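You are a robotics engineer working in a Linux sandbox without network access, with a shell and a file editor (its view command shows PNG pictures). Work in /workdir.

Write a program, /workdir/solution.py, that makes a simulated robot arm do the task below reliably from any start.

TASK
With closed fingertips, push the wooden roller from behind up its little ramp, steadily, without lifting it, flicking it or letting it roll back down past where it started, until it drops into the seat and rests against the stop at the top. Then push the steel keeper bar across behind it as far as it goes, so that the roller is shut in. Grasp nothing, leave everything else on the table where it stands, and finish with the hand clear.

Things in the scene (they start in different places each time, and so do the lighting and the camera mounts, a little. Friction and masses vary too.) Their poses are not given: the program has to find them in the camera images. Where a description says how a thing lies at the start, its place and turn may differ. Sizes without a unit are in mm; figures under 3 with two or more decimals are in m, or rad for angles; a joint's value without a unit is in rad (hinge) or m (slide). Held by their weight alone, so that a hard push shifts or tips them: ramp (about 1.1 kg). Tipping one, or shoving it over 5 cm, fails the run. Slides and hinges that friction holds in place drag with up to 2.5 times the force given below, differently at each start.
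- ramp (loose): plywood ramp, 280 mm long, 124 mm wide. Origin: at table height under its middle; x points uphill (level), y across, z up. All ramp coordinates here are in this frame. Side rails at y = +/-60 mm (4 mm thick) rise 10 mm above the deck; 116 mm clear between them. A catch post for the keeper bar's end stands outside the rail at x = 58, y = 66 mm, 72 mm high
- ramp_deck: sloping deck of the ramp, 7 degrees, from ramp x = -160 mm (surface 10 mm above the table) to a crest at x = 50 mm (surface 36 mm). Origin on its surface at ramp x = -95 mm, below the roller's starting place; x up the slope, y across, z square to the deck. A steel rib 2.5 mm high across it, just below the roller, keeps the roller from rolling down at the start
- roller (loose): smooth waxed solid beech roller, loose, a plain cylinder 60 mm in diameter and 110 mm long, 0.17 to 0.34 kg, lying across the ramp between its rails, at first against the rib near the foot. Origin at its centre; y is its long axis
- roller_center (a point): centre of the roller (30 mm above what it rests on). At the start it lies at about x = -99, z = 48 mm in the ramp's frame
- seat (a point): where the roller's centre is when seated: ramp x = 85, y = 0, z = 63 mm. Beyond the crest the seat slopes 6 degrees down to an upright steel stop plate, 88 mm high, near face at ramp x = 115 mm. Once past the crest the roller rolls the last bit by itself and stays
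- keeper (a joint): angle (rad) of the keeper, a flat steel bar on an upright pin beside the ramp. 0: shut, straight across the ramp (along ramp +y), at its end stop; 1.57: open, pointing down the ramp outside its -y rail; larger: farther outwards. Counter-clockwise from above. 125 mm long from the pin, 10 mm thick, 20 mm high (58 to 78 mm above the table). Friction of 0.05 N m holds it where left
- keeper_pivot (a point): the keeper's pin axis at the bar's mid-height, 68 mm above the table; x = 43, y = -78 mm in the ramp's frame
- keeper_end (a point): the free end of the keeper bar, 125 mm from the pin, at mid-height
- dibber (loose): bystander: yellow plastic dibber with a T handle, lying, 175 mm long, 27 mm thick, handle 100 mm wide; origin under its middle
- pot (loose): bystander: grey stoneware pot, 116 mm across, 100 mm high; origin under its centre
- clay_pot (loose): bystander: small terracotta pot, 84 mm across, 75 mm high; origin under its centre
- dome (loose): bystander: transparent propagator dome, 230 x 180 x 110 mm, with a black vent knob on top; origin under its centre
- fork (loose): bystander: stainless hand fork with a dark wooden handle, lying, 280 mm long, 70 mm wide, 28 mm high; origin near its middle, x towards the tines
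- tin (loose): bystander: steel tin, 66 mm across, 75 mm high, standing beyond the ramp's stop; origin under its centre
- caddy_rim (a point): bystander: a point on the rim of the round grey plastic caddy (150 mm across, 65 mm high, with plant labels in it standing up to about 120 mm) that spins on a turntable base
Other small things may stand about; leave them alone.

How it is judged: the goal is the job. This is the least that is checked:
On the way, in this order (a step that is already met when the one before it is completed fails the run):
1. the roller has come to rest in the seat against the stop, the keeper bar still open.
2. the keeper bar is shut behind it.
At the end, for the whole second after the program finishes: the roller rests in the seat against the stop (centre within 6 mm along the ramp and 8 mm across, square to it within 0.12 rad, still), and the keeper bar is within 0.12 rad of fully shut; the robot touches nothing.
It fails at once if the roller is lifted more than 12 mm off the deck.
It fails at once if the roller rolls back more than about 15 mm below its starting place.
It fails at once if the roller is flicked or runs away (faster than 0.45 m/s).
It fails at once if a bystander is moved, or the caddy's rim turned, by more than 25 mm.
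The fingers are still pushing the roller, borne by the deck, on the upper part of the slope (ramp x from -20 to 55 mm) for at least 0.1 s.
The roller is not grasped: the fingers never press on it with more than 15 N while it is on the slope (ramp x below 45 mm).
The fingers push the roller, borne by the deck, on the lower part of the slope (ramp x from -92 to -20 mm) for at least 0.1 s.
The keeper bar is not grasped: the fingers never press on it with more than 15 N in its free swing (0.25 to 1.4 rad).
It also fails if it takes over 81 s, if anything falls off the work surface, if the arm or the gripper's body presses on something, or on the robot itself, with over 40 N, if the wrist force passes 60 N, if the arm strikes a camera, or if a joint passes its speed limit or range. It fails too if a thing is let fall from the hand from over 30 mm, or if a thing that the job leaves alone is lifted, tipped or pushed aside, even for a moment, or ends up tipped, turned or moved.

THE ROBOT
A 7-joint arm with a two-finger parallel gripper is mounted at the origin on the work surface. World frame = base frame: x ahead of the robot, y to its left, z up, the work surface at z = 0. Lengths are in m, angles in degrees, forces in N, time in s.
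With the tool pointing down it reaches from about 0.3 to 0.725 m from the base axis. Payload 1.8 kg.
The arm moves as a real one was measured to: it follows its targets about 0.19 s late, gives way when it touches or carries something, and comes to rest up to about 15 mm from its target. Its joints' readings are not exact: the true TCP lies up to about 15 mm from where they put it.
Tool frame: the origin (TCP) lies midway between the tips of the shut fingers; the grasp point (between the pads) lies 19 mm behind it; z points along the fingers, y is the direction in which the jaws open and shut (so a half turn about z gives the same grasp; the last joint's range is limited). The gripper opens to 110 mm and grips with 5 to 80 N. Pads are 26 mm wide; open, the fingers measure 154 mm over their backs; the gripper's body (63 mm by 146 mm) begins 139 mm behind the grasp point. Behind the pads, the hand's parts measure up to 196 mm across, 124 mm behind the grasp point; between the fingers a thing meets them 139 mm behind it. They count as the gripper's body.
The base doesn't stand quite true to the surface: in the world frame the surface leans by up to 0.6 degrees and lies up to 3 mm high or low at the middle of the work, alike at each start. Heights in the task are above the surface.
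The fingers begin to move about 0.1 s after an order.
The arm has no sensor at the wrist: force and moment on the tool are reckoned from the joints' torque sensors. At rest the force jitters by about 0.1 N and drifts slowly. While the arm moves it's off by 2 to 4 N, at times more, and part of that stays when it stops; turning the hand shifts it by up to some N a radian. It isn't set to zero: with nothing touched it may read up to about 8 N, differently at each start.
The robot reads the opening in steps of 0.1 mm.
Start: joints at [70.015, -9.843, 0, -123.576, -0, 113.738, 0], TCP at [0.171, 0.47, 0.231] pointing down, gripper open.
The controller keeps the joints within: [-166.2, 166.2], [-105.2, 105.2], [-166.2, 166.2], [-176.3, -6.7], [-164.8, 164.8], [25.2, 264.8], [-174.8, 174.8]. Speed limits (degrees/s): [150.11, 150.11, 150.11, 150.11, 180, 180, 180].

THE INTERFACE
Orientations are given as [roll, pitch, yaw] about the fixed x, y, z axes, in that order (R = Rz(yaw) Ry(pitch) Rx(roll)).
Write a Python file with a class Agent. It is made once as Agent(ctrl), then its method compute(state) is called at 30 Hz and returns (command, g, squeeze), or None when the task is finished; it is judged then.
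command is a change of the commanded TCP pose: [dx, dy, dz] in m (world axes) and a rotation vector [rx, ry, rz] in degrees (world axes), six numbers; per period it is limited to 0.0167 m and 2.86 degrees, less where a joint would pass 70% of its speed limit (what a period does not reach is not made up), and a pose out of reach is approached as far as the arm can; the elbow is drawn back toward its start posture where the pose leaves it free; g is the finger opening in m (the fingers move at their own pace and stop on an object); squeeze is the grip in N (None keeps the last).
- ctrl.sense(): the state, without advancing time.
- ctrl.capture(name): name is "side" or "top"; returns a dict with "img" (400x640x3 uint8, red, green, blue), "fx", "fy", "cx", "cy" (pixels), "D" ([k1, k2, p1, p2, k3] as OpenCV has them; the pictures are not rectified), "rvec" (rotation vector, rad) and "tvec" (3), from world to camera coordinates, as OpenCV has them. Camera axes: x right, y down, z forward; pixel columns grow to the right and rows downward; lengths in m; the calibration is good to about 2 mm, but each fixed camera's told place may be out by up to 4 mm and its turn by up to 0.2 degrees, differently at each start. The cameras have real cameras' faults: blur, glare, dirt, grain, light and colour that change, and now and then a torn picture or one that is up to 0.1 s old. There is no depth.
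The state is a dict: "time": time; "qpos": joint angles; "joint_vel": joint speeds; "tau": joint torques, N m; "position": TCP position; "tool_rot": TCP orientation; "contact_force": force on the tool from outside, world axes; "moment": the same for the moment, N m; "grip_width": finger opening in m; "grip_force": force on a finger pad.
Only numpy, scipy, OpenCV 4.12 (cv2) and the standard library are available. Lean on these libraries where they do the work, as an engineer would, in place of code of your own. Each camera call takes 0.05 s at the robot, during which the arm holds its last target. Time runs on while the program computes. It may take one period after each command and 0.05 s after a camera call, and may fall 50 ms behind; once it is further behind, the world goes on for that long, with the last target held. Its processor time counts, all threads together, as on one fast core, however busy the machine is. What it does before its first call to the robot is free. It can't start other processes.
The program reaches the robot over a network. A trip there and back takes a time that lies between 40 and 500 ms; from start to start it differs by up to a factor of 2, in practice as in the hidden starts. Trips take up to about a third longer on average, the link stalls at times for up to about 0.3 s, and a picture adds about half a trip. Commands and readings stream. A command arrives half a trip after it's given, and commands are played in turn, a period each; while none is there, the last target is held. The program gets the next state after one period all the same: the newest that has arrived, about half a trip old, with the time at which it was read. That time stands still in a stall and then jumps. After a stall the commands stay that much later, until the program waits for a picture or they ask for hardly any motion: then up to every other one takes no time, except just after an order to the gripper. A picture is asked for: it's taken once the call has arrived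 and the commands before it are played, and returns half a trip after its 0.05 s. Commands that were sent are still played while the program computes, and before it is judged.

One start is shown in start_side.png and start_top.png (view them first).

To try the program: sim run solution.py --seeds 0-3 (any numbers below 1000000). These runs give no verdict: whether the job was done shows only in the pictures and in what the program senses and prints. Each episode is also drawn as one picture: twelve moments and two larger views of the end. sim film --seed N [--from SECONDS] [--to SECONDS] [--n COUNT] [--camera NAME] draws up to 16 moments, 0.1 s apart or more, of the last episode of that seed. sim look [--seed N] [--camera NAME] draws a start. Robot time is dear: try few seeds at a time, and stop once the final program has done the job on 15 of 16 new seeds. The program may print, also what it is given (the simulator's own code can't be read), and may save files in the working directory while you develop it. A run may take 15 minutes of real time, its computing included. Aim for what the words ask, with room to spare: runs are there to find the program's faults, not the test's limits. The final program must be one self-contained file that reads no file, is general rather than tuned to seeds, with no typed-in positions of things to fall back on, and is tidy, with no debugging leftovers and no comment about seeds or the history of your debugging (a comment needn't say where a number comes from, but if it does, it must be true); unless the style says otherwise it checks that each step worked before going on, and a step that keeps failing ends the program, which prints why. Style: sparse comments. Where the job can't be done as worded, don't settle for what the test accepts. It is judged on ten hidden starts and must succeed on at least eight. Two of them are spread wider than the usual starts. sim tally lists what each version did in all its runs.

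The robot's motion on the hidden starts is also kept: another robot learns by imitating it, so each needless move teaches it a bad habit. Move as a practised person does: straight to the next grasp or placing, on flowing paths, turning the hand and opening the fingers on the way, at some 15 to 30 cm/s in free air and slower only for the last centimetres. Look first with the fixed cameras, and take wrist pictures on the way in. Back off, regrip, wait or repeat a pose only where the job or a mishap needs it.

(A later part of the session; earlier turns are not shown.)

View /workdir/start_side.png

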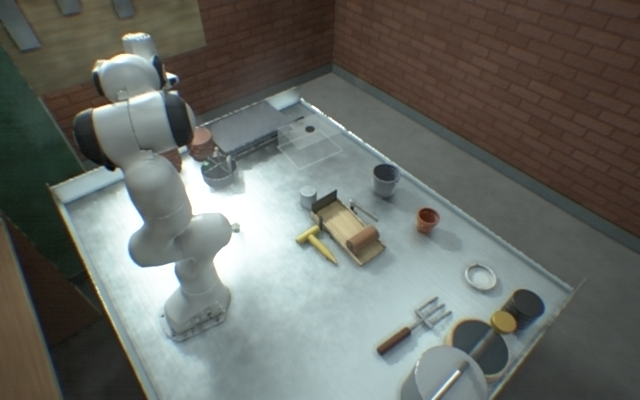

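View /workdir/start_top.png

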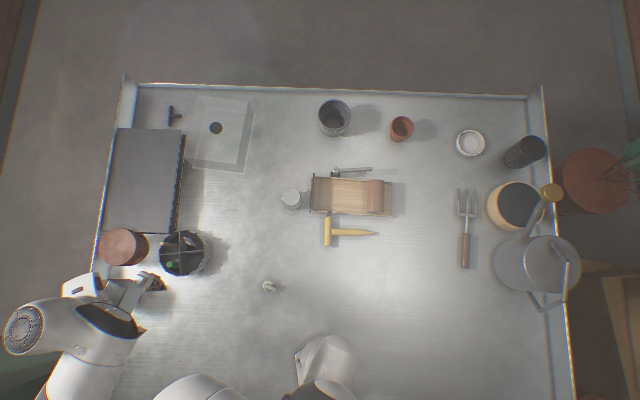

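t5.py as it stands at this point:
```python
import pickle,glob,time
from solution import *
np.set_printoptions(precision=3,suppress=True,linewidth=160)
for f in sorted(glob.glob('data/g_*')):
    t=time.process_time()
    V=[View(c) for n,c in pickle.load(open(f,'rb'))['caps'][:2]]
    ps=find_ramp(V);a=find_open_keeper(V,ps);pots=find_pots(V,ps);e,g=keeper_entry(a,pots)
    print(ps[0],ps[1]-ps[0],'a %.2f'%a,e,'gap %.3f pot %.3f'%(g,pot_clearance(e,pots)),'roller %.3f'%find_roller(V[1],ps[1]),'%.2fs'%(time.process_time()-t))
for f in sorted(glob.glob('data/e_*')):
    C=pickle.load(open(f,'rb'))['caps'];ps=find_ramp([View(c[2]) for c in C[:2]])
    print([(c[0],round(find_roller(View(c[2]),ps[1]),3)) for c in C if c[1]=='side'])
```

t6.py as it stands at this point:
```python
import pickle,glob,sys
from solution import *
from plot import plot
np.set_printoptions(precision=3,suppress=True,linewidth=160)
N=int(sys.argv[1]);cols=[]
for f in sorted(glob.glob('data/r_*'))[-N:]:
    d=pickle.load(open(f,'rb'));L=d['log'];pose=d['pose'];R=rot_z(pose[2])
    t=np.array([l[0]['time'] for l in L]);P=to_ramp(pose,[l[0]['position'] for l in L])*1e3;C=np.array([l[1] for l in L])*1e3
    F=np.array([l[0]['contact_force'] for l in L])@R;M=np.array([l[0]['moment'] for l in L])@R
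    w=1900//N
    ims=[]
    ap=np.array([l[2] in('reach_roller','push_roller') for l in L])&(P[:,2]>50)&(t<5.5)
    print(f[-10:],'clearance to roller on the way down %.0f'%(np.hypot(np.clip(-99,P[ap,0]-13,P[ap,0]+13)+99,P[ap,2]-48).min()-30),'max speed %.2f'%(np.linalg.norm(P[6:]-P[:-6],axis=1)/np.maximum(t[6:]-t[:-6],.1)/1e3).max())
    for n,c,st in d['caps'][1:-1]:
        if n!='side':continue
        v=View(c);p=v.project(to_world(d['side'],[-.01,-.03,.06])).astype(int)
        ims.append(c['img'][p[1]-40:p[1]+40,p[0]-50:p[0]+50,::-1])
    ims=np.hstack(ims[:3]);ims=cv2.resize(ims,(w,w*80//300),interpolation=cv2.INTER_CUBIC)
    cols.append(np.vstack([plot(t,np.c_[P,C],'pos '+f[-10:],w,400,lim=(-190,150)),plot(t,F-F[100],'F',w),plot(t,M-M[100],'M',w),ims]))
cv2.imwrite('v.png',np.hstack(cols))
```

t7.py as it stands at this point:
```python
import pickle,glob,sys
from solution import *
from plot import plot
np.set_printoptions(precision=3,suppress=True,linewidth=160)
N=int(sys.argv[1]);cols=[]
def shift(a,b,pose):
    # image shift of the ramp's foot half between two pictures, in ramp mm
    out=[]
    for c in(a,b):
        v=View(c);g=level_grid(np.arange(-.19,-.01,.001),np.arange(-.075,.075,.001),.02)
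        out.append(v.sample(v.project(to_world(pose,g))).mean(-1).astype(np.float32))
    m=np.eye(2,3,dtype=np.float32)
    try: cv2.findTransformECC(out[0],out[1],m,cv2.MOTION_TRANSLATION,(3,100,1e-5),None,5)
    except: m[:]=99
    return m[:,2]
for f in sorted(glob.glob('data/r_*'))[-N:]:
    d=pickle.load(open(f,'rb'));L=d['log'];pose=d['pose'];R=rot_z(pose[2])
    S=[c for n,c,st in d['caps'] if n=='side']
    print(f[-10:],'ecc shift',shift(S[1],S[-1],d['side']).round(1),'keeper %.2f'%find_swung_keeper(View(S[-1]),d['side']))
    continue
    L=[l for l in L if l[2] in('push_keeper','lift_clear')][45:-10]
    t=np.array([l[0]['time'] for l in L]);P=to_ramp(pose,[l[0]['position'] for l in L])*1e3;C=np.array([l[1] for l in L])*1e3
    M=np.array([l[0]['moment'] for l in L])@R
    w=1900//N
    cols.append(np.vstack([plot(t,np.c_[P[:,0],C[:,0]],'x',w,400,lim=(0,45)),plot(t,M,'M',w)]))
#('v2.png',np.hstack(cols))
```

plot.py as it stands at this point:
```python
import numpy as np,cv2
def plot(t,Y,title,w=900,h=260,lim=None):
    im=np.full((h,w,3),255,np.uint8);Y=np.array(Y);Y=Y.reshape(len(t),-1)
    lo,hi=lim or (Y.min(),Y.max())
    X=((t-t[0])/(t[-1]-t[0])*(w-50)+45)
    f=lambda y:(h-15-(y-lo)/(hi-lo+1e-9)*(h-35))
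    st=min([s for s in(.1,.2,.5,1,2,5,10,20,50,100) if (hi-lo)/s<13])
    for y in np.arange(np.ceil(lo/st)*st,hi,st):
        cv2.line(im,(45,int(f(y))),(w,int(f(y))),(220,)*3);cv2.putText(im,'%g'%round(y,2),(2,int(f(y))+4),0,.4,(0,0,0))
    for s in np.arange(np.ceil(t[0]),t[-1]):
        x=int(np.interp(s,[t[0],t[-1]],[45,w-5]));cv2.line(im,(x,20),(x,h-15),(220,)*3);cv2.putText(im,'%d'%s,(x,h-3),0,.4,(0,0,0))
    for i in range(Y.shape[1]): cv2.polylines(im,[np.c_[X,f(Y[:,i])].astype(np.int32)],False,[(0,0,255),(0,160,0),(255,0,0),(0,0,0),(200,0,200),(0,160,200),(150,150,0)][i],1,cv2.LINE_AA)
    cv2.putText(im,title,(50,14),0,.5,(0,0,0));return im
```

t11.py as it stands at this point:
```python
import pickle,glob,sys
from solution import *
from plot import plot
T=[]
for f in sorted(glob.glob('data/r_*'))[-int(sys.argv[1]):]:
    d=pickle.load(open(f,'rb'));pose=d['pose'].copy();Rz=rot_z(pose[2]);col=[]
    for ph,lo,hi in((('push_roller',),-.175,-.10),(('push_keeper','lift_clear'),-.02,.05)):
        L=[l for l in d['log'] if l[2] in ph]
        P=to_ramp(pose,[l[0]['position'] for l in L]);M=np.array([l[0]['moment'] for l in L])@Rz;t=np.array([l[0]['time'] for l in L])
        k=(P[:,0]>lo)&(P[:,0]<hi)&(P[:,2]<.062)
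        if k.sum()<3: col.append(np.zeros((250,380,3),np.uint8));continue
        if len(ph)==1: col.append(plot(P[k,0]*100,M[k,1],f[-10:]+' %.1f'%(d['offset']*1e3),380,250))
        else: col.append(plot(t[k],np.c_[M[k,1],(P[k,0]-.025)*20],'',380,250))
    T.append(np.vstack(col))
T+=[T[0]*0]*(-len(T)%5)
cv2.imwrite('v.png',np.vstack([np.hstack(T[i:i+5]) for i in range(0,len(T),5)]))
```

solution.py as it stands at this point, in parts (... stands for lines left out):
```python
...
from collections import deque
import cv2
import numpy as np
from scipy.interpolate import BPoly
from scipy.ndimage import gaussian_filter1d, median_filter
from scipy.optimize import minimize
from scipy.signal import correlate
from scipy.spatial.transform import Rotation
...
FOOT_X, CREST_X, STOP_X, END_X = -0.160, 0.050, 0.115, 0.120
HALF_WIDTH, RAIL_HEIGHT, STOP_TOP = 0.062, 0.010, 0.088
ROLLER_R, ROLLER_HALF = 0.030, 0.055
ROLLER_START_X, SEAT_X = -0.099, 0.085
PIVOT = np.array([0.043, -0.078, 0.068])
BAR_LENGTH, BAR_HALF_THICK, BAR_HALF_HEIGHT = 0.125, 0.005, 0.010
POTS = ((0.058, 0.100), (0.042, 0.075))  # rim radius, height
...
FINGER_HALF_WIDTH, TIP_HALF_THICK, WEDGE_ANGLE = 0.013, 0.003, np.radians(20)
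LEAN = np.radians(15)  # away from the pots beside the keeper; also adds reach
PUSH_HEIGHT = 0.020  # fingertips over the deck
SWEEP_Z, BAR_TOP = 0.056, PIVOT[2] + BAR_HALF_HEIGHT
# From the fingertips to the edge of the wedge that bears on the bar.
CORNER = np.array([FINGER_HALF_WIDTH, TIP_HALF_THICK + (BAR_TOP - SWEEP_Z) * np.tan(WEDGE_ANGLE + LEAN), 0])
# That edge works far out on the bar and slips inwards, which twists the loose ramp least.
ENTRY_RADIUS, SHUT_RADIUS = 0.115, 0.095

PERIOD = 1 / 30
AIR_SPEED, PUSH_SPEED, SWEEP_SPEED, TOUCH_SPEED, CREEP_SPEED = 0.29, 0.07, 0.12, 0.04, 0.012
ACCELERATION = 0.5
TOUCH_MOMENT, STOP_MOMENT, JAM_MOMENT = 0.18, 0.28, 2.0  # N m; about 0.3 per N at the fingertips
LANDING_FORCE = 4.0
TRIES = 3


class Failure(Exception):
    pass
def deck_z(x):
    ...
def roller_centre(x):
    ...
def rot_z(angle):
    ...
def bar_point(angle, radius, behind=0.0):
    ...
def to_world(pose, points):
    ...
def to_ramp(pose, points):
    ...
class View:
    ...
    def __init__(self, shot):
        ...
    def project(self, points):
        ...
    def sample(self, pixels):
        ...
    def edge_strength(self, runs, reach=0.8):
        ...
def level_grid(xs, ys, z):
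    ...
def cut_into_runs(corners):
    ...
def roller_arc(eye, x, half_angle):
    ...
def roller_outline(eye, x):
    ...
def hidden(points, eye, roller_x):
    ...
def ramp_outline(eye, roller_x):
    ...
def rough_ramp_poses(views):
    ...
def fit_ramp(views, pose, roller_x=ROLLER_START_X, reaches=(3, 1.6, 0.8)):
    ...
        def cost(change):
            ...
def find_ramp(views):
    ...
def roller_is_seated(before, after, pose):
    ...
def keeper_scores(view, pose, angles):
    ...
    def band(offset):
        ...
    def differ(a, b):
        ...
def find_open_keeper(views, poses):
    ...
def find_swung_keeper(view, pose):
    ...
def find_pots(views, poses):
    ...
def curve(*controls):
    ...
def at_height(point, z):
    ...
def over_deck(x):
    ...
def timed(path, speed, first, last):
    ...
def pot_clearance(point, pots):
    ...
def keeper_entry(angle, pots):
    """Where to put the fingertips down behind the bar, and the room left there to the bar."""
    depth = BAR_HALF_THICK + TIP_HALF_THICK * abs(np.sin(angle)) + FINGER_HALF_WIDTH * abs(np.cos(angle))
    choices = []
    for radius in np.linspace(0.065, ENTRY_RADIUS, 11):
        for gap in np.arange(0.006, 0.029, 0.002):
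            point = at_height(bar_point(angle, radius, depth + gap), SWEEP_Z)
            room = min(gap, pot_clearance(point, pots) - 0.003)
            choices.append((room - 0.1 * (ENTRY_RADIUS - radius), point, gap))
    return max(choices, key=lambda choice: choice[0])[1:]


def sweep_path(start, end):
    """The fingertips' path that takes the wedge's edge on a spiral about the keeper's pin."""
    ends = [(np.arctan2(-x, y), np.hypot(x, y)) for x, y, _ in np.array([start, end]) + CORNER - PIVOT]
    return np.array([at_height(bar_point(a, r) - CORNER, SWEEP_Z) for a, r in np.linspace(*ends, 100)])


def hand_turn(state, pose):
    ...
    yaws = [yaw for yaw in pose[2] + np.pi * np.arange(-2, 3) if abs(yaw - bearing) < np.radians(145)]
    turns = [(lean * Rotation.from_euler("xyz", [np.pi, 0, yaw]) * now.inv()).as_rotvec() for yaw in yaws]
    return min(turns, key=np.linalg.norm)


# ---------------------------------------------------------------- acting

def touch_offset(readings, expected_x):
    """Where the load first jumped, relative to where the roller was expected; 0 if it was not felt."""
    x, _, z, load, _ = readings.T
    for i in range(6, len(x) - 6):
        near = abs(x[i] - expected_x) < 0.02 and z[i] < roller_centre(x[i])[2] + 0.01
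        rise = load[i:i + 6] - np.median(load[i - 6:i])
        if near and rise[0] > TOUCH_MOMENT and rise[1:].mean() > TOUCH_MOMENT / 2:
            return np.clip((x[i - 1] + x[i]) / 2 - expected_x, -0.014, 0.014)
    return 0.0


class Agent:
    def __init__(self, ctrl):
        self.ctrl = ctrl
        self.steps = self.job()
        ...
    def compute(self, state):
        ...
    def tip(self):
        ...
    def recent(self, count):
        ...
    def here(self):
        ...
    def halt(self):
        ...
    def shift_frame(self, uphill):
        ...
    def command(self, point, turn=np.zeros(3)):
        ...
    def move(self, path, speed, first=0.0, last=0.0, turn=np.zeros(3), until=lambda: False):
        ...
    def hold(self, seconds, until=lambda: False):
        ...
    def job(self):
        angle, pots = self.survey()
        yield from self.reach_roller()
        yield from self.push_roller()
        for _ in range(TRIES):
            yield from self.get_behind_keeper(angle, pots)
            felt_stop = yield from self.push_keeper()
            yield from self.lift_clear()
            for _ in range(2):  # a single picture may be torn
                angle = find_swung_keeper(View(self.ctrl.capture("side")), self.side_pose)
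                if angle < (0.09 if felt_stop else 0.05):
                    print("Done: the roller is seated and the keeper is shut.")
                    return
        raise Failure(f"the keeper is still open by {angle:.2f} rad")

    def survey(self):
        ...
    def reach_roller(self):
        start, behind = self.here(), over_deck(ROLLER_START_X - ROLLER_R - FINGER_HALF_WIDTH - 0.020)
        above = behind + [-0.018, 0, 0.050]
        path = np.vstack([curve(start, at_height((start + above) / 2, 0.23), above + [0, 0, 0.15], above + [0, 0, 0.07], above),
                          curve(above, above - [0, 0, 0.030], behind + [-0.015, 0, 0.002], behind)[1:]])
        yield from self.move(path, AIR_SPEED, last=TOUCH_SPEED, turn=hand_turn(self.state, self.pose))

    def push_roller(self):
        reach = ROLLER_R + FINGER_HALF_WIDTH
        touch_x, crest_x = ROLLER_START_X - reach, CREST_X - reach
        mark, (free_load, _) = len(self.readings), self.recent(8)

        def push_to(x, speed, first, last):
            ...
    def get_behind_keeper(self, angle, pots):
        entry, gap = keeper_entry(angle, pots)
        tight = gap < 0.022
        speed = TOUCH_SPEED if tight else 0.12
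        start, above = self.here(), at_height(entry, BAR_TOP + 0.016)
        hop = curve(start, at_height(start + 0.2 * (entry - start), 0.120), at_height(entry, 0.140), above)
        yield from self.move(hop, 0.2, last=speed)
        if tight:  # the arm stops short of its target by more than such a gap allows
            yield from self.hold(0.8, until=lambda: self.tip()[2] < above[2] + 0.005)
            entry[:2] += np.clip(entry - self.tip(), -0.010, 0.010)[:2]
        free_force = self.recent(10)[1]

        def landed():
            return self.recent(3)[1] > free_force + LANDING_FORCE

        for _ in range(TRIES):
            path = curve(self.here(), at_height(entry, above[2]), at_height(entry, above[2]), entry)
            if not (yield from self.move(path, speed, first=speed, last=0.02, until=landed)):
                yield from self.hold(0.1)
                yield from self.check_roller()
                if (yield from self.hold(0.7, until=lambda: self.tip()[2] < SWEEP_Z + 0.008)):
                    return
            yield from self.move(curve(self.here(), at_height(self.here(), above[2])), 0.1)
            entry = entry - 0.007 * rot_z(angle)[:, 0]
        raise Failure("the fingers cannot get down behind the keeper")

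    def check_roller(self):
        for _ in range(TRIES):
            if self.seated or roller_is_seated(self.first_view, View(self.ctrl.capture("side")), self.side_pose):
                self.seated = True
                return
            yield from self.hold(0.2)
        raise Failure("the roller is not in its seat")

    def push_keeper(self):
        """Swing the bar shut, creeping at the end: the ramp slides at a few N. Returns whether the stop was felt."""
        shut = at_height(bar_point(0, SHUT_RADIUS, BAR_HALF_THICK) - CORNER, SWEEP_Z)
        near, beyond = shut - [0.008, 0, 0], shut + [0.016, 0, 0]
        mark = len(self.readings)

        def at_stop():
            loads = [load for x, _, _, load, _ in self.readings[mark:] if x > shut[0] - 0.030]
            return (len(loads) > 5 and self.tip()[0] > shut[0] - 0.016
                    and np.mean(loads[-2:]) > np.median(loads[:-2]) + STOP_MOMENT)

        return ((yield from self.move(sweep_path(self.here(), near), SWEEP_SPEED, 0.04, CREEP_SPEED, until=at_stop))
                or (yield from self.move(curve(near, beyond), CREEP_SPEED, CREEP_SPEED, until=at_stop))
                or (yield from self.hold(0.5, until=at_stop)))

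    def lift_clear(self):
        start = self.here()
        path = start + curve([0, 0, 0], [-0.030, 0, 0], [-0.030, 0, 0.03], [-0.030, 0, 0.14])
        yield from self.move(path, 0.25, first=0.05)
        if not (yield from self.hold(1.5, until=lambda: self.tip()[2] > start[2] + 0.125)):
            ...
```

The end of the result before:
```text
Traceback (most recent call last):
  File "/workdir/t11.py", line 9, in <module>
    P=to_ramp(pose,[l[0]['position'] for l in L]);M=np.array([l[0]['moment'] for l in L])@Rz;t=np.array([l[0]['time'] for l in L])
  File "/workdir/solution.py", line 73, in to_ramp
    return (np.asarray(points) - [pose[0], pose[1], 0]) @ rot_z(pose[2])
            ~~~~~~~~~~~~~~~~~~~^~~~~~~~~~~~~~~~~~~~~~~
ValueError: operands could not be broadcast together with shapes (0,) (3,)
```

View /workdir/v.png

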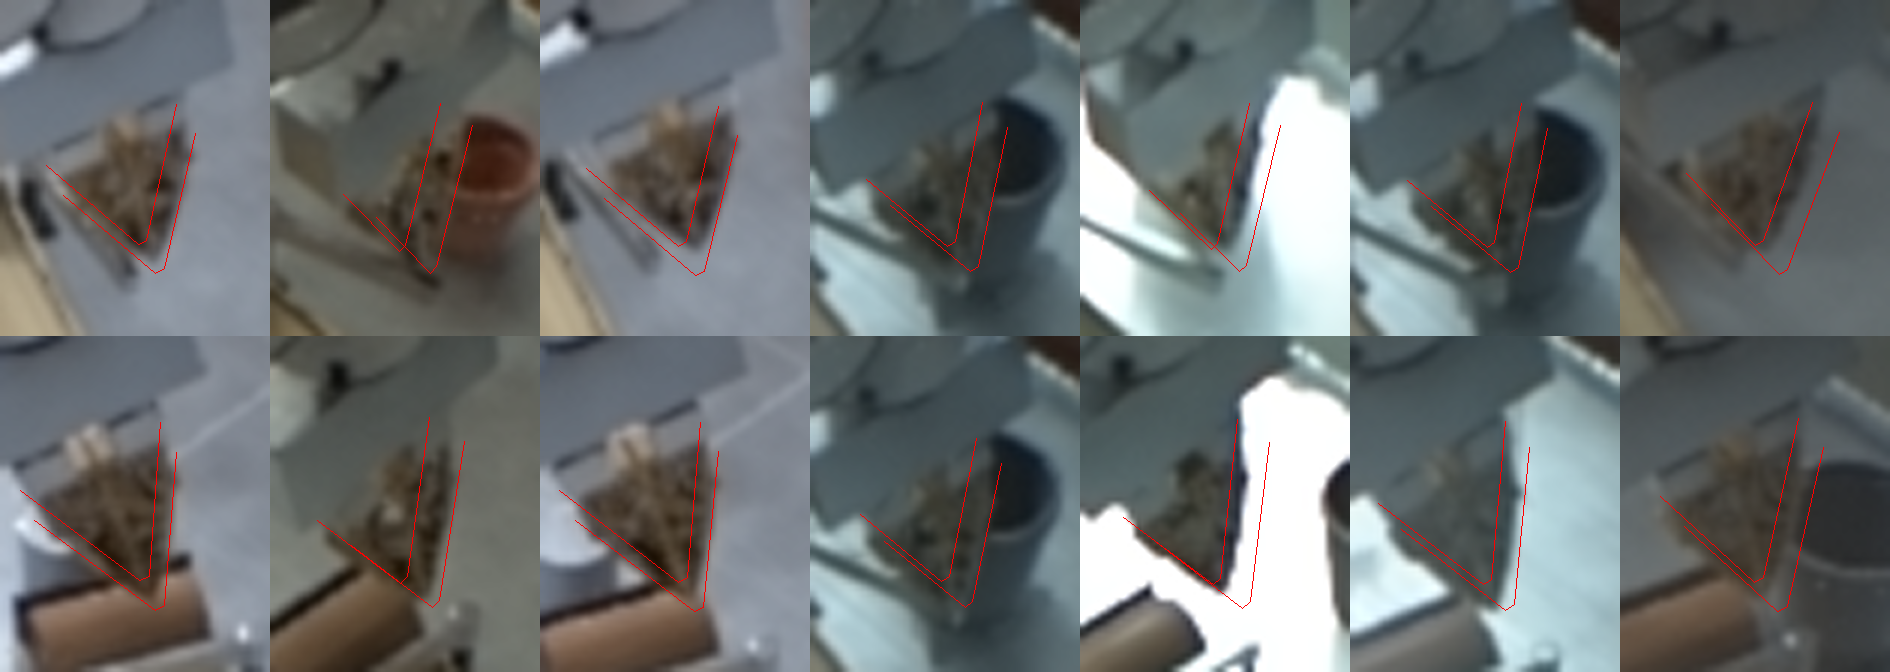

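```bash
cd /workdir; sed -i "s/if l\[2\] in ph\]/if l[2] in ph] or d['log'][:2]/" t11.py; python3 t11.py 7
```

View /workdir/v.png

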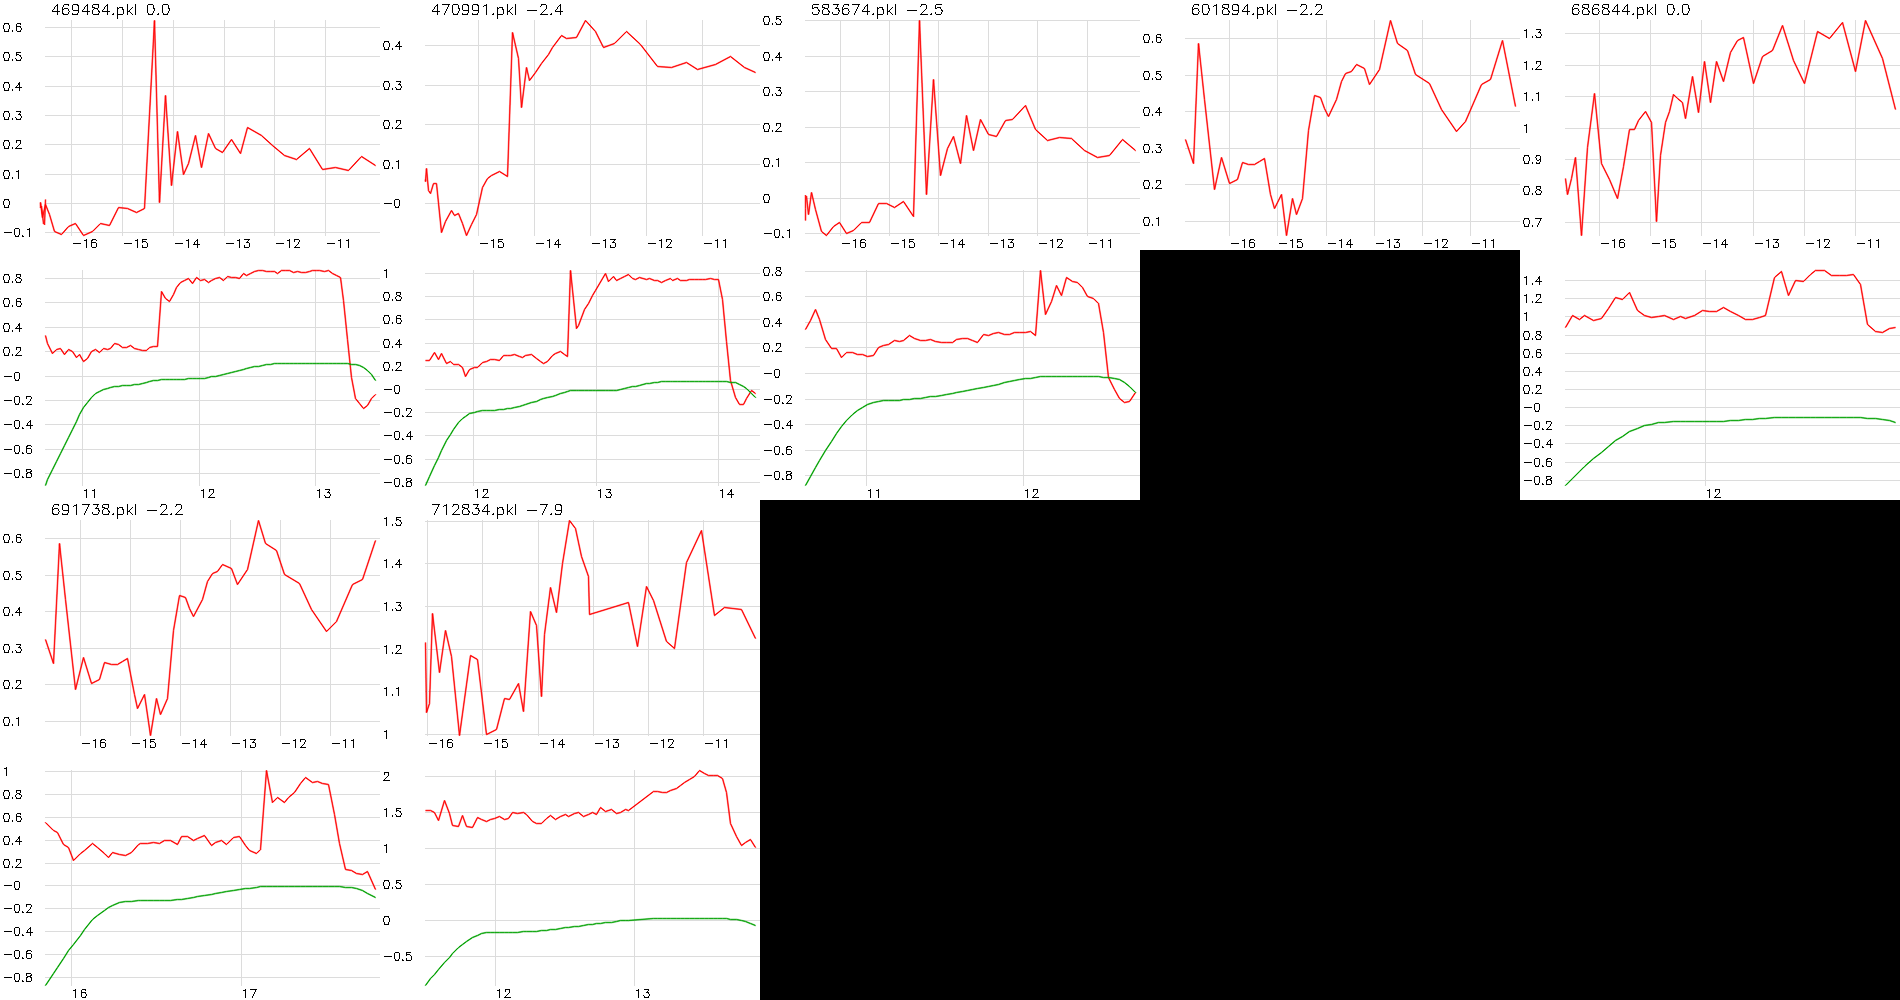

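```bash
cd /workdir; python3 - <<'E'
s=open('solution.py').read()
def rep(a,b):
    global s
    assert s.count(a)==1,a
    s=s.replace(a,b)
def span(a,b,new):
    global s
    i=s.index(a); j=s.index(b) if b else len(s)
    s=s[:i]+new+s[j:]
span("def touch_offset","class Agent",'''def touch_offset(readings, expected_x):
    """How far past the expected place the load stepped up on meeting the roller; 0 if it was not felt."""
    x, load, n = readings[:, 0], readings[:, 3], 8
    steps = [(load[i:i + n].mean() - load[i - n:i].mean(), (x[i - 1] + x[i]) / 2 - expected_x)
             for i in range(n, len(x) - n) if abs(x[i] - expected_x) < 0.015]
    size, offset = max(steps, default=(0.0, 0.0))
    return np.clip(offset, -0.012, 0.012) if size > TOUCH_MOMENT else 0.0


''')
rep("0.18, 0.28, 2.0","0.15, 0.28, 2.0")
rep("ENTRY_RADIUS, SHUT_RADIUS = 0.115, 0.095\n","ENTRY_RADIUS, SHUT_RADIUS = 0.115, 0.095\nBAR_ALLOWANCE = 0.007  # the fingers tend to be this much nearer the open bar than they read\n")
span("    choices = []","def sweep_path",'''    choices = []
    for radius in np.linspace(0.065, BAR_LENGTH, 13):
        for gap in np.arange(0.002, 0.027, 0.002):
            point = at_height(bar_point(angle, radius, depth + gap), SWEEP_Z)
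            merit = min(gap, pot_clearance(point, pots) - 0.004) - 0.1 * abs(radius - ENTRY_RADIUS)
            choices.append((merit, radius, gap))
    _, radius, gap = max(choices)
    return at_height(bar_point(angle, radius, depth + gap + BAR_ALLOWANCE), SWEEP_Z), gap


''')
span("        if tight:","    def check_roller",'''        correction = np.zeros(3)
        if tight:  # the arm stops short of its target by more than such a gap allows
            yield from self.hold(0.8, until=lambda: self.tip()[2] < above[2] + 0.005)
            across = rot_z(angle)[:, 0]
            correction = across * np.clip((entry - self.tip()) @ across, -0.008, 0.008)
        free_force = self.recent(10)[1]

        def landed():
            return self.recent(3)[1] > free_force + LANDING_FORCE

        def down():
            return self.tip()[2] < SWEEP_Z + 0.010

        for attempt in range(TRIES):
            entry = keeper_entry(angle + 0.09 * attempt, pots)[0] + correction
            over = at_height(entry, above[2])
            if not (yield from self.move(curve(self.here(), over, over, entry), speed, speed, 0.02, until=landed)):
                yield from self.hold(0.1)
                yield from self.check_roller()
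                yield from self.hold(0.8, until=lambda: down() or landed())
                if down():
                    return
            yield from self.move(curve(self.here(), at_height(self.here(), above[2])), 0.1, first=0.05)
            yield from self.hold(0.8, until=lambda: not landed())
        raise Failure("the fingers cannot get down behind the keeper")

''')
rep("tight = gap < 0.022","tight = gap < 0.020")
span("        def at_stop","        return ((yield",'''        def at_stop():
            last = np.array([reading for reading in self.readings[mark:] if reading[0] > shut[0] - 0.030])
            if len(last) < 6:
                return False
            x, load = last[:, 0], last[:, 3]
            stalled = x[-1] > shut[0] - 0.016 and x[-1] - x[-2] < 0.0005
            return stalled and load[-2:].mean() > np.median(load[:-2]) + STOP_MOMENT

''')
rep('''turn=hand_turn(self.state, self.pose))
''','''turn=hand_turn(self.state, self.pose))
        if not (yield from self.hold(1.0, until=lambda: self.state["grip_width"] < 0.005)):
            raise Failure("the fingers do not shut")
''')
open('solution.py','w').write(s)
E
python3 - <<'E'
import pickle,glob
from solution import *
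for f in sorted(glob.glob('data/r_*')):
    d=pickle.load(open(f,'rb'));pose=d['pose'].copy()
    if f[-10:]>'6' and f[-10:-4]!='xx' or f[-10:-4]=='712834': pose[:2]=to_world(pose,[-d['offset'],0,0])[:2] if f[-10:]>'65' else pose[:2]
    L=[l[0] for l in d['log'] if l[2]=='push_roller']
    R=np.array([[*to_ramp(pose,s['position']),s['moment']@rot_z(pose[2])[:,1],0] for s in L])
    A=[l[0] for l in d['log']];v=np.abs([s['joint_vel'] for s in A]);i,j=np.unravel_index(v.argmax(),v.shape)
    print(f[-10:],'%.1f'%(1e3*touch_offset(R,-.142)),'max joint',j+1,'%.0f at %.2f'%(v.max(),A[i]['time']),'largest gap %.2f'%np.diff([s['time'] for s in A[3:150]]).max())
E
python3 t5.py 2>&1 | tail -1; cat solution.py dev_tail.py > dev.py; sim run dev.py --seeds 13;  sim run dev.py --seeds 30-33; python3 t6.py 5; python3 t7.py 5
```

View /workdir/v.png

```text
469484.pkl -2.6 max joint 6 62 at 3.57 largest gap 0.04
470991.pkl -2.4 max joint 5 115 at 4.03 largest gap 0.05
583674.pkl -2.5 max joint 6 64 at 3.63 largest gap 0.04
601894.pkl -1.0 max joint 5 63 at 4.02 largest gap 0.05
686844.pkl -0.4 max joint 5 86 at 3.89 largest gap 0.04
691738.pkl -1.0 max joint 5 63 at 4.02 largest gap 0.05
712834.pkl -5.0 max joint 5 85 at 4.28 largest gap 0.17
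NameError: name 'find_roller' is not defined
seed 13: ran (17.52 s, 0.26 s of it while the program computed)
  peaks (forces smoothed over 0.04 s; joint_speed as a share of its limit): {'wrist_N': 2.76, 'joint_speed': 0.35}
  printed:
    felt True at 23.8
    Done: the roller is seated and the keeper is shut.
    821669.pkl pose [0.567 0.06  1.369] offset -1.0 pics 4 t 15.4
seed 13 drawn, picture: /workdir/pics/film_21_13.png
1 run
seed 30: ran (15.89 s, 0.25 s of it while the program computed)
  peaks (forces smoothed over 0.04 s; joint_speed as a share of its limit): {'wrist_N': 2.43, 'joint_speed': 0.65}
  printed:
    felt True at 26.6
    Done: the roller is seated and the keeper is shut.
    846651.pkl pose [0.509 0.024 1.646] offset -2.7 pics 4 t 13.9
seed 31: ran (16.37 s, 0.3 s of it while the program computed)
  peaks (forces smoothed over 0.04 s; joint_speed as a share of its limit): {'wrist_N': 2.96, 'joint_speed': 0.64}
  printed:
    felt True at 26.9
    Done: the roller is seated and the keeper is shut.
    848637.pkl pose [ 0.558 -0.156  1.547] offset -4.7 pics 4 t 14.3
seed 32: ran (15.75 s, 0.28 s of it while the program computed)
  peaks (forces smoothed over 0.04 s; joint_speed as a share of its limit): {'wrist_N': 2.58, 'joint_speed': 0.38}
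  printed:
    felt True at 24.9
    Done: the roller is seated and the keeper is shut.
    847769.pkl pose [0.547 0.065 1.423] offset -6.4 pics 4 t 13.7
seed 33: ran (15.82 s, 0.28 s of it while the program computed)
  peaks (forces smoothed over 0.04 s; joint_speed as a share of its limit): {'wrist_N': 2.68, 'joint_speed': 0.37}
  printed:
    felt True at 23.4
    Done: the roller is seated and the keeper is shut.
    846298.pkl pose [ 0.461 -0.024  1.367] offset 2.2 pics 4 t 13.7
seed 30 drawn, picture: /workdir/pics/film_25_30.png
seed 31 drawn, picture: /workdir/pics/film_25_31.png
seed 32 drawn, picture: /workdir/pics/film_25_32.png
seed 33 drawn, picture: /workdir/pics/film_25_33.png
4 run
821669.pkl clearance to roller on the way down 25 max speed 0.31
846298.pkl clearance to roller on the way down 25 max speed 0.31
846651.pkl clearance to roller on the way down 14 max speed 0.31
847769.pkl clearance to roller on the way down 20 max speed 0.31
848637.pkl clearance to roller on the way down 13 max speed 0.33
821669.pkl ecc shift [0. 1.] keeper 0.00
846298.pkl ecc shift [0.8 1.5] keeper -0.04
846651.pkl ecc shift [ 1.8 -1.1] keeper -0.02
847769.pkl ecc shift [ 0.5 -0. ] keeper 0.02
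848637.pkl ecc shift [-0.6  0.6] keeper 0.00
```

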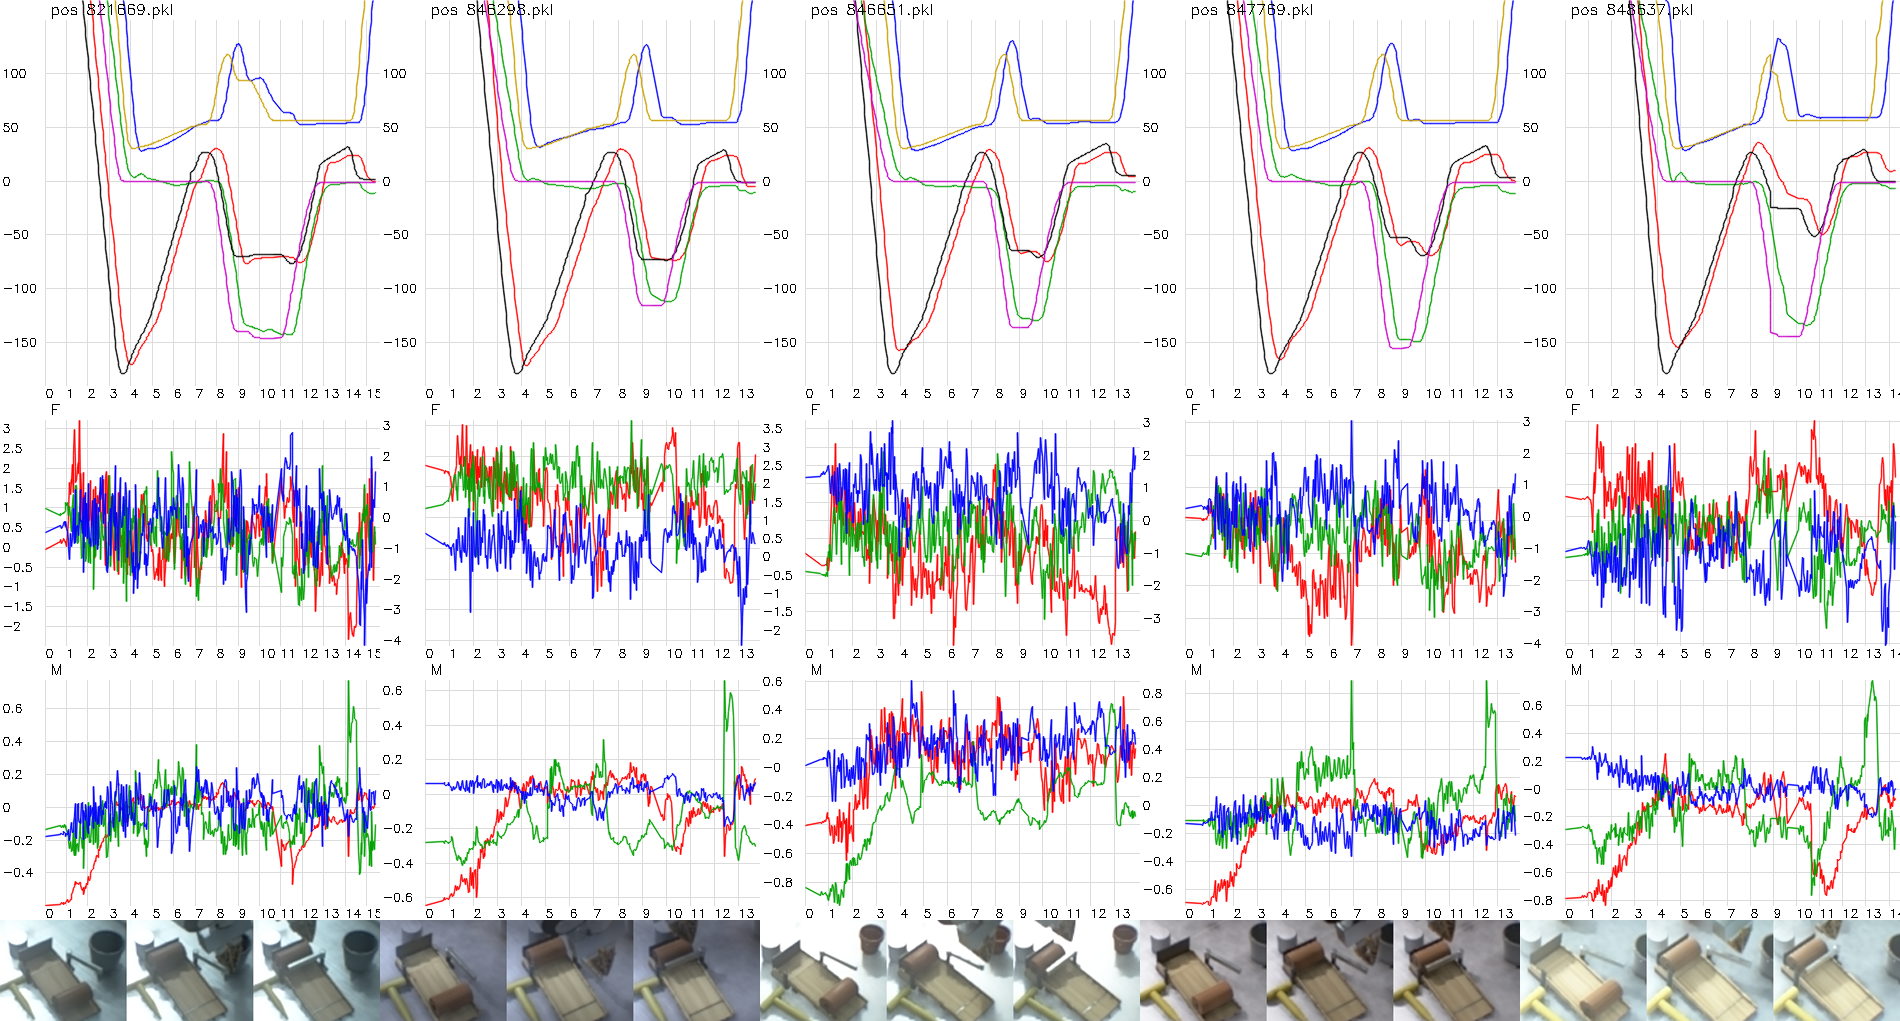

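```bash
cd /workdir; cat > t12.py <<'E'
import pickle,glob,sys
from solution import *
from plot import plot
T=[]
fs=sorted(glob.glob('data/r_*'))[-int(sys.argv[1]):]+sorted(glob.glob('data/e_*'))[:int(sys.argv[2])]
for f in fs:
    d=pickle.load(open(f,'rb'));A=[l[0] for l in d['log']];t=np.array([s['time'] for s in A]);q=np.array([s['qpos'] for s in A])
    T.append(plot(t,q,f[-10:]+' q6max %.0f'%q[:,5].max(),630,450,lim=(-150,190)))
T+=[T[0]*0]*(-len(T)%3)
cv2.imwrite('v.png',np.vstack([np.hstack(T[i:i+3]) for i in range(0,len(T),3)]))
E
python3 t12.py 4 2
```

View /workdir/v.png

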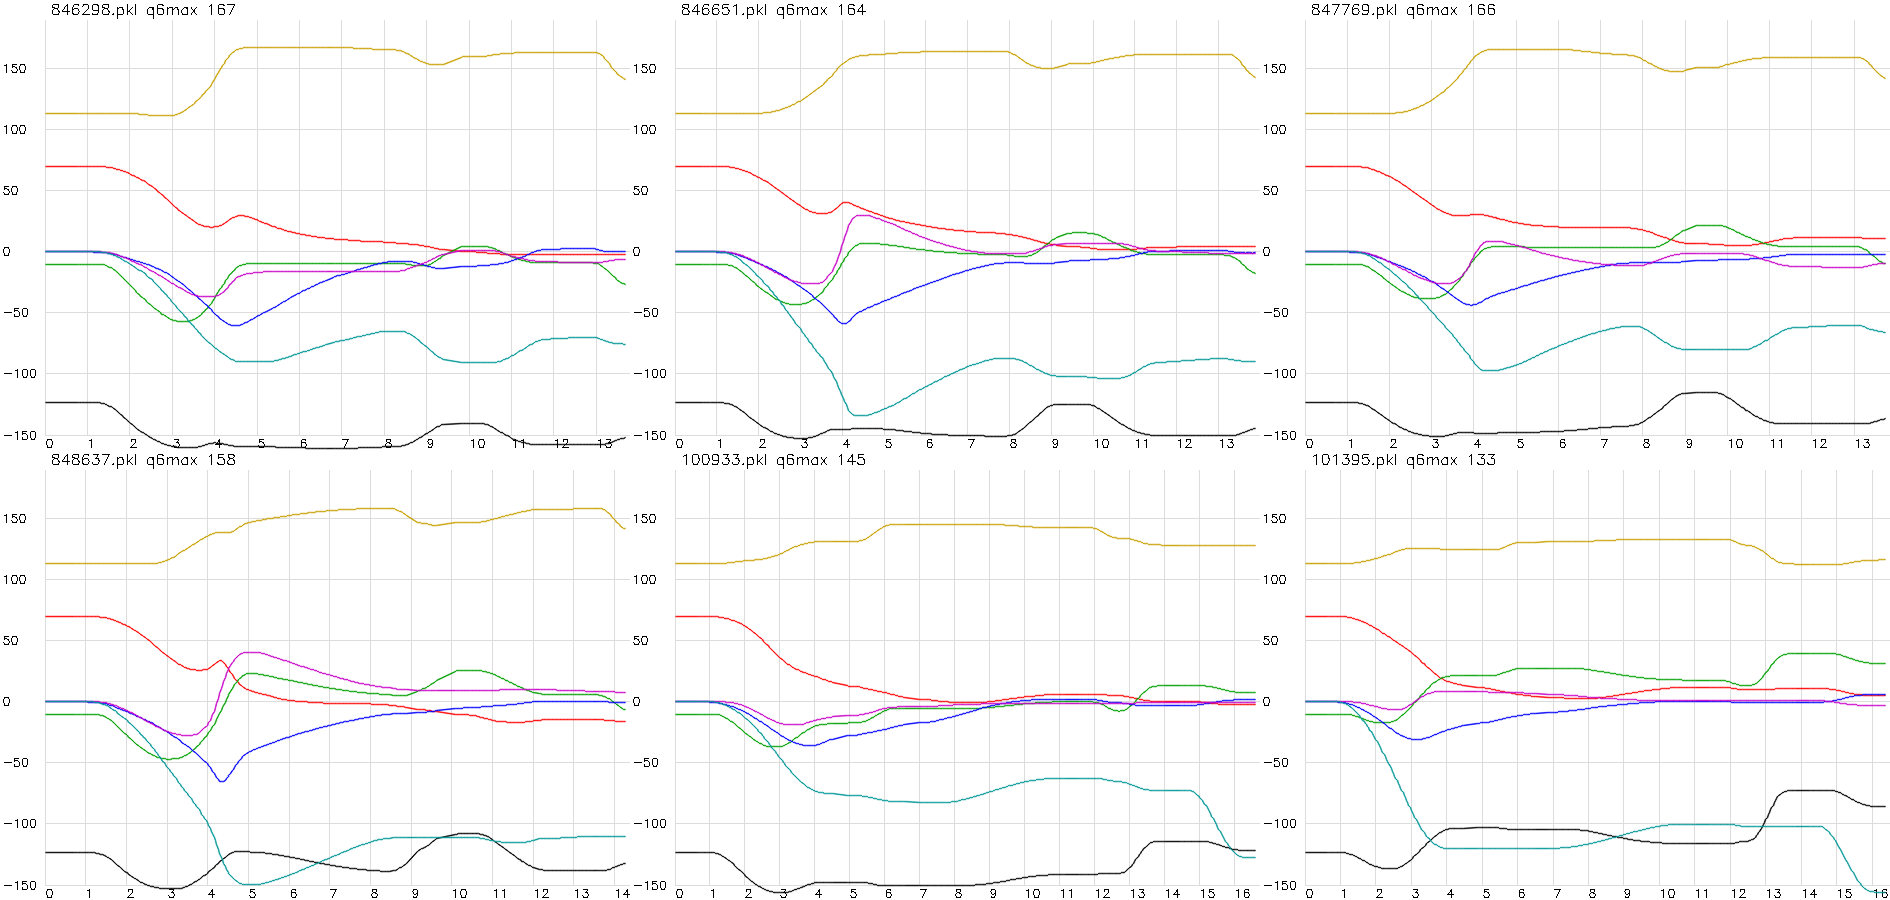

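```bash
cd /workdir; cat > kin.py <<'E'
import numpy as np
from scipy.spatial.transform import Rotation
DH=[(0,.333,0),(0,0,-90),(0,.316,90),(.0825,0,90),(-.0825,.384,-90),(0,0,90),(.088,0,90)]
Q0=np.radians([70.015,-9.843,0,-123.576,0,113.738,0]);TOOL=[0.]
def fk(q):
    T=np.eye(4);Z=[];O=[]
    for (a,d,al),t in zip(DH,q):
        ca,sa,c,s=np.cos(np.radians(al)),np.sin(np.radians(al)),np.cos(t),np.sin(t)
        T=T@np.array([[c,-s,0,a],[s*ca,c*ca,-sa,-d*sa],[s*sa,c*sa,ca,d*ca],[0,0,0,1]]);Z.append(T[:3,2]);O.append(T[:3,3])
    p=T[:3,3]+T[:3,2]*TOOL[0];Z=np.array(Z)
    return p,T[:3,:3],np.vstack([np.cross(Z,p-np.array(O)).T,Z.T])
TOOL[0]=fk(Q0)[0][2]-.231
LIM=np.radians([150.11]*4+[180]*3)
def run(cmds,k=.5):
    q=Q0.copy();p,R,_=fk(q);Q=[];V=[]
    for c in cmds:
        p=p+c[:3];R=Rotation.from_rotvec(np.radians(c[3:])).as_matrix()@R;q0=q.copy()
        for it in range(3):
            pp,RR,J=fk(q);e=np.r_[p-pp,Rotation.from_matrix(R@RR.T).as_rotvec()];Ji=np.linalg.pinv(J)
            q=q+Ji@e+(np.eye(7)-Ji@J)@(Q0-q)*k/30*(it==0)
        Q.append(q);V.append(abs(q-q0)*30/LIM)
    return np.degrees(Q),np.array(V)
E
cat > t13.py <<'E'
import sys
import solution as S, numpy as np, kin
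np.set_printoptions(precision=2,suppress=True,linewidth=170)
def cmds(pose,angle=1.8):
    a=S.Agent(None);a.state=dict(time=0,position=np.array([.171,.47,.231]),tool_rot=np.array([180,0,70.]),grip_width=0)
    a.pose=np.array(pose,float);a.setpoints.extend([a.tip()]*7);a.readings=[[0,0,0,0,0]]*20;a.seated=True;out=[];marks=[]
    for g in(a.reach_roller(),a.push_roller(),a.get_behind_keeper(angle,[]),a.push_keeper(),a.lift_clear()):
        for c in g:
            out.append(c[0]);a.state['position']=a.state['position']+c[0][:3];a.readings.append([*a.tip(),0,0])
        marks.append(len(out))
    return np.array(out),marks
if len(sys.argv)>1:
  for pose in([.558,-.156,1.547],[.509,.024,1.646],[.461,-.024,1.367]):
    c,m=cmds(pose)
    for k in(.3,.5,.8,1.2):
        Q,V=kin.run(c[:m[1]],k);print(k,Q.min(0).round(),Q.max(0).round(),V.max(0),Q[-1].round())
else:
  for x in(.42,.52,.66):
    for y in(-.22,0,.16):
      for yaw in(50,90,115,130):
        c,m=cmds([x,y,np.radians(yaw)]);Q,V=kin.run(c,.5)
        print(x,y,yaw,'v %.2f j%d ph%d'%(V.max(),V.max(0).argmax()+1,np.searchsorted(m,V.max(1).argmax())),'rot %.2f'%np.linalg.norm(c[:,3:],axis=1).max(),'q3 %.0f q4 %.0f %.0f q6 %.0f q7 %.0f %.0f'%(Q[:,2].min(),Q[:,3].min(),Q[:,3].max(),Q[:,5].max(),Q[:,6].min(),Q[:,6].max()),'T %.1f'%(m[0]/30))
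E
python3 -c "
import kin;print(kin.fk(kin.Q0)[0],kin.TOOL)"; python3 t13.py 1
```

```text
[0.17089587 0.4699153  0.231     ] [np.float64(0.3484320296206971)]
0.3 [  41.  -52. -111. -154.  -64.  112.  -93.] [  83.  -10.   -0. -118.   -0.  140.   -0.] [0.34 0.22 0.42 0.24 0.16 0.12 0.21] [  83.  -42.  -99. -134.  -64.  140.  -62.]
0.5 [  41.  -52. -111. -154.  -66.  112.  -94.] [  83.  -10.   -0. -118.   -0.  139.   -0.] [0.36 0.22 0.43 0.24 0.17 0.11 0.21] [  83.  -43.  -99. -134.  -65.  139.  -61.]
0.8 [  40.  -52. -110. -154.  -67.  112.  -94.] [  83.  -10.   -0. -118.   -0.  139.   -0.] [0.38 0.22 0.45 0.24 0.2  0.09 0.22] [  83.  -43.  -99. -134.  -65.  139.  -61.]
1.2 [  40.  -53. -109. -154.  -67.  112.  -94.] [  83.  -10.   -0. -118.   -0.  139.   -0.] [0.39 0.22 0.47 0.24 0.23 0.09 0.22] [  83.  -43.  -99. -134.  -65.  139.  -61.]
0.3 [  45.  -47. -105. -154.  -51.  114.  -87.] [  85.  -10.   -0. -124.   -0.  157.   -0.] [0.41 0.21 0.51 0.19 0.14 0.25 0.23] [  85.  -19.  -86. -149.  -47.  156.  -56.]
0.5 [  45.  -47. -105. -154.  -55.  114.  -87.] [  86.  -10.   -0. -124.   -0.  156.   -0.] [0.42 0.21 0.52 0.19 0.15 0.26 0.23] [  86.  -20.  -86. -149.  -49.  155.  -54.]
0.8 [  44.  -47. -105. -154.  -58.  114.  -88.] [  86.  -10.   -0. -124.   -0.  156.   -0.] [0.44 0.21 0.53 0.19 0.18 0.26 0.23] [  86.  -21.  -86. -148.  -49.  155.  -54.]
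1.2 [  44.  -47. -105. -154.  -61.  114.  -89.] [  85.  -10.   -0. -124.   -0.  156.   -0.] [0.45 0.22 0.55 0.19 0.23 0.26 0.23] [  85.  -20.  -86. -149.  -47.  156.  -55.]
0.3 [  34.  -62.  -87. -161.  -65.  110.  -66.] [  70.  -10.   -0. -124.   -0.  157.   -0.] [0.21 0.25 0.36 0.22 0.16 0.29 0.2 ] [  56.  -17.  -61. -156.  -46.  157.  -44.]
0.5 [  33.  -62.  -86. -161.  -61.  110.  -67.] [  70.  -10.   -0. -124.   -0.  160.   -0.] [0.22 0.26 0.36 0.22 0.16 0.31 0.2 ] [  49.  -14.  -53. -157.  -40.  159.  -48.]
0.8 [  32.  -62.  -85. -161.  -56.  110.  -68.] [  70.  -10.   -0. -124.   -0.  162.   -0.] [0.23 0.29 0.35 0.22 0.16 0.32 0.2 ] [  43.  -13.  -47. -158.  -35.  161.  -51.]
1.2 [  31.  -61.  -83. -161.  -53.  110.  -70.] [  70.  -10.   -0. -124.   -0.  163.   -0.] [0.24 0.32 0.34 0.22 0.15 0.34 0.21] [  39.  -12.  -43. -158.  -33.  161.  -52.]
```

```bash
cd /workdir; sed -i 's/@(Q0-q)\*k/@((Q0-q)*W)*k/; s/^LIM=/W=np.array([0,1,1,1,1,1,0.])\nLIM=/' kin.py; sed -i 's/for k in(.3,.5,.8,1.2):/for k,w in((1,[0,1,1,1,1,1,0]),(.5,[0,1,1,1,1,1,0]),(1,[0,0,1,0,0,0,0]),(1.5,[0,0,1,0,0,0,0])):/; s/        Q,V=kin.run(c\[:m\[1\]\],k)/        kin.W=np.array(w);Q,V=kin.run(c[:m[1]],k)/' t13.py; python3 t13.py 1
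```

```text
1 [ -16.  -48.  -50. -155.  -25.  113. -147.] [  70.   21.   -0. -120.   34.  160.   -0.] [0.35 0.47 0.29 0.25 0.49 0.14 0.44] [ -13.    6.   -1. -139.   10.  160. -112.]
0.5 [  30.  -49. -125. -155.  -46.  113. -121.] [  92.   -8.   -0. -120.    0.  151.   -0.] [2.14 0.67 2.25 0.22 0.79 0.12 0.58] [  88.  -27. -106. -136.  -46.  151.  -72.]
1 [  32.  -82. -119. -155.  -91.  105. -120.] [  86.   -8.   -0. -120.   -0.  146.   -0.] [1.96 0.65 2.07 0.22 0.76 0.12 0.55] [  81.  -82.  -87. -132.  -91.  105.  -54.]
1.5 [ -13.  -49.  -57. -155.  -29.  113. -148.] [  70.   22.   -0. -120.   36.  160.   -0.] [0.47 0.56 0.37 0.25 0.64 0.14 0.54] [ -11.    6.   -3. -139.   10.  160. -112.]
1 [   6.  -44.  -46. -154.  -24.  114. -134.] [  70.    6.   -0. -124.   27.  165.   -0.] [0.2  0.36 0.25 0.19 0.49 0.23 0.38] [   6.   -3.   -1. -152.   -1.  164.  -88.]
0.5 [  27.  -45.  -78. -154.  -30.  114. -142.] [  70.   11.   -0. -124.   39.  165.   -0.] [0.84 1.   0.94 0.19 1.88 0.27 1.36] [  27.   -3.  -22. -152.   -5.  164.  -86.]
1 [  11.  -45.  -69. -154.  -30.  114. -139.] [  70.    9.   -0. -124.   35.  165.   -0.] [0.42 0.58 0.52 0.19 1.1  0.27 0.8 ] [  11.   -3.   -6. -152.   -2.  164.  -88.]
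1.5 [   2.  -45.  -50. -154.  -27.  114. -134.] [  70.    6.    1. -124.   27.  165.   -0.] [0.23 0.39 0.31 0.19 0.55 0.24 0.42] [   4.   -3.    1. -152.   -1.  164.  -89.]
1 [  -5.  -58.  -45. -162.  -30.  111. -101.] [  70.   -7.    5. -124.   -0.  169.   -0.] [0.25 0.37 0.17 0.22 0.28 0.33 0.26] [  -4.  -10.    5. -159.   -9.  164.  -70.]
0.5 [  11.  -59.  -66. -162.  -39.  111.  -87.] [  70.  -10.   -0. -124.   -0.  168.   -0.] [0.21 0.36 0.26 0.22 0.21 0.36 0.23] [  11.  -10.  -12. -159.  -17.  164.  -64.]
1 [   5.  -60.  -71. -161.  -43.  111.  -87.] [  70.  -10.   -0. -124.   -0.  168.   -0.] [0.2  0.37 0.29 0.22 0.22 0.37 0.22] [   5.  -10.   -5. -159.  -14.  164.  -66.]
1.5 [  -6.  -59.  -57. -162.  -38.  111.  -97.] [  70.   -8.    4. -124.   -0.  169.   -0.] [0.21 0.39 0.25 0.22 0.32 0.37 0.23] [  -3.  -10.    4. -159.   -9.  164.  -70.]
```

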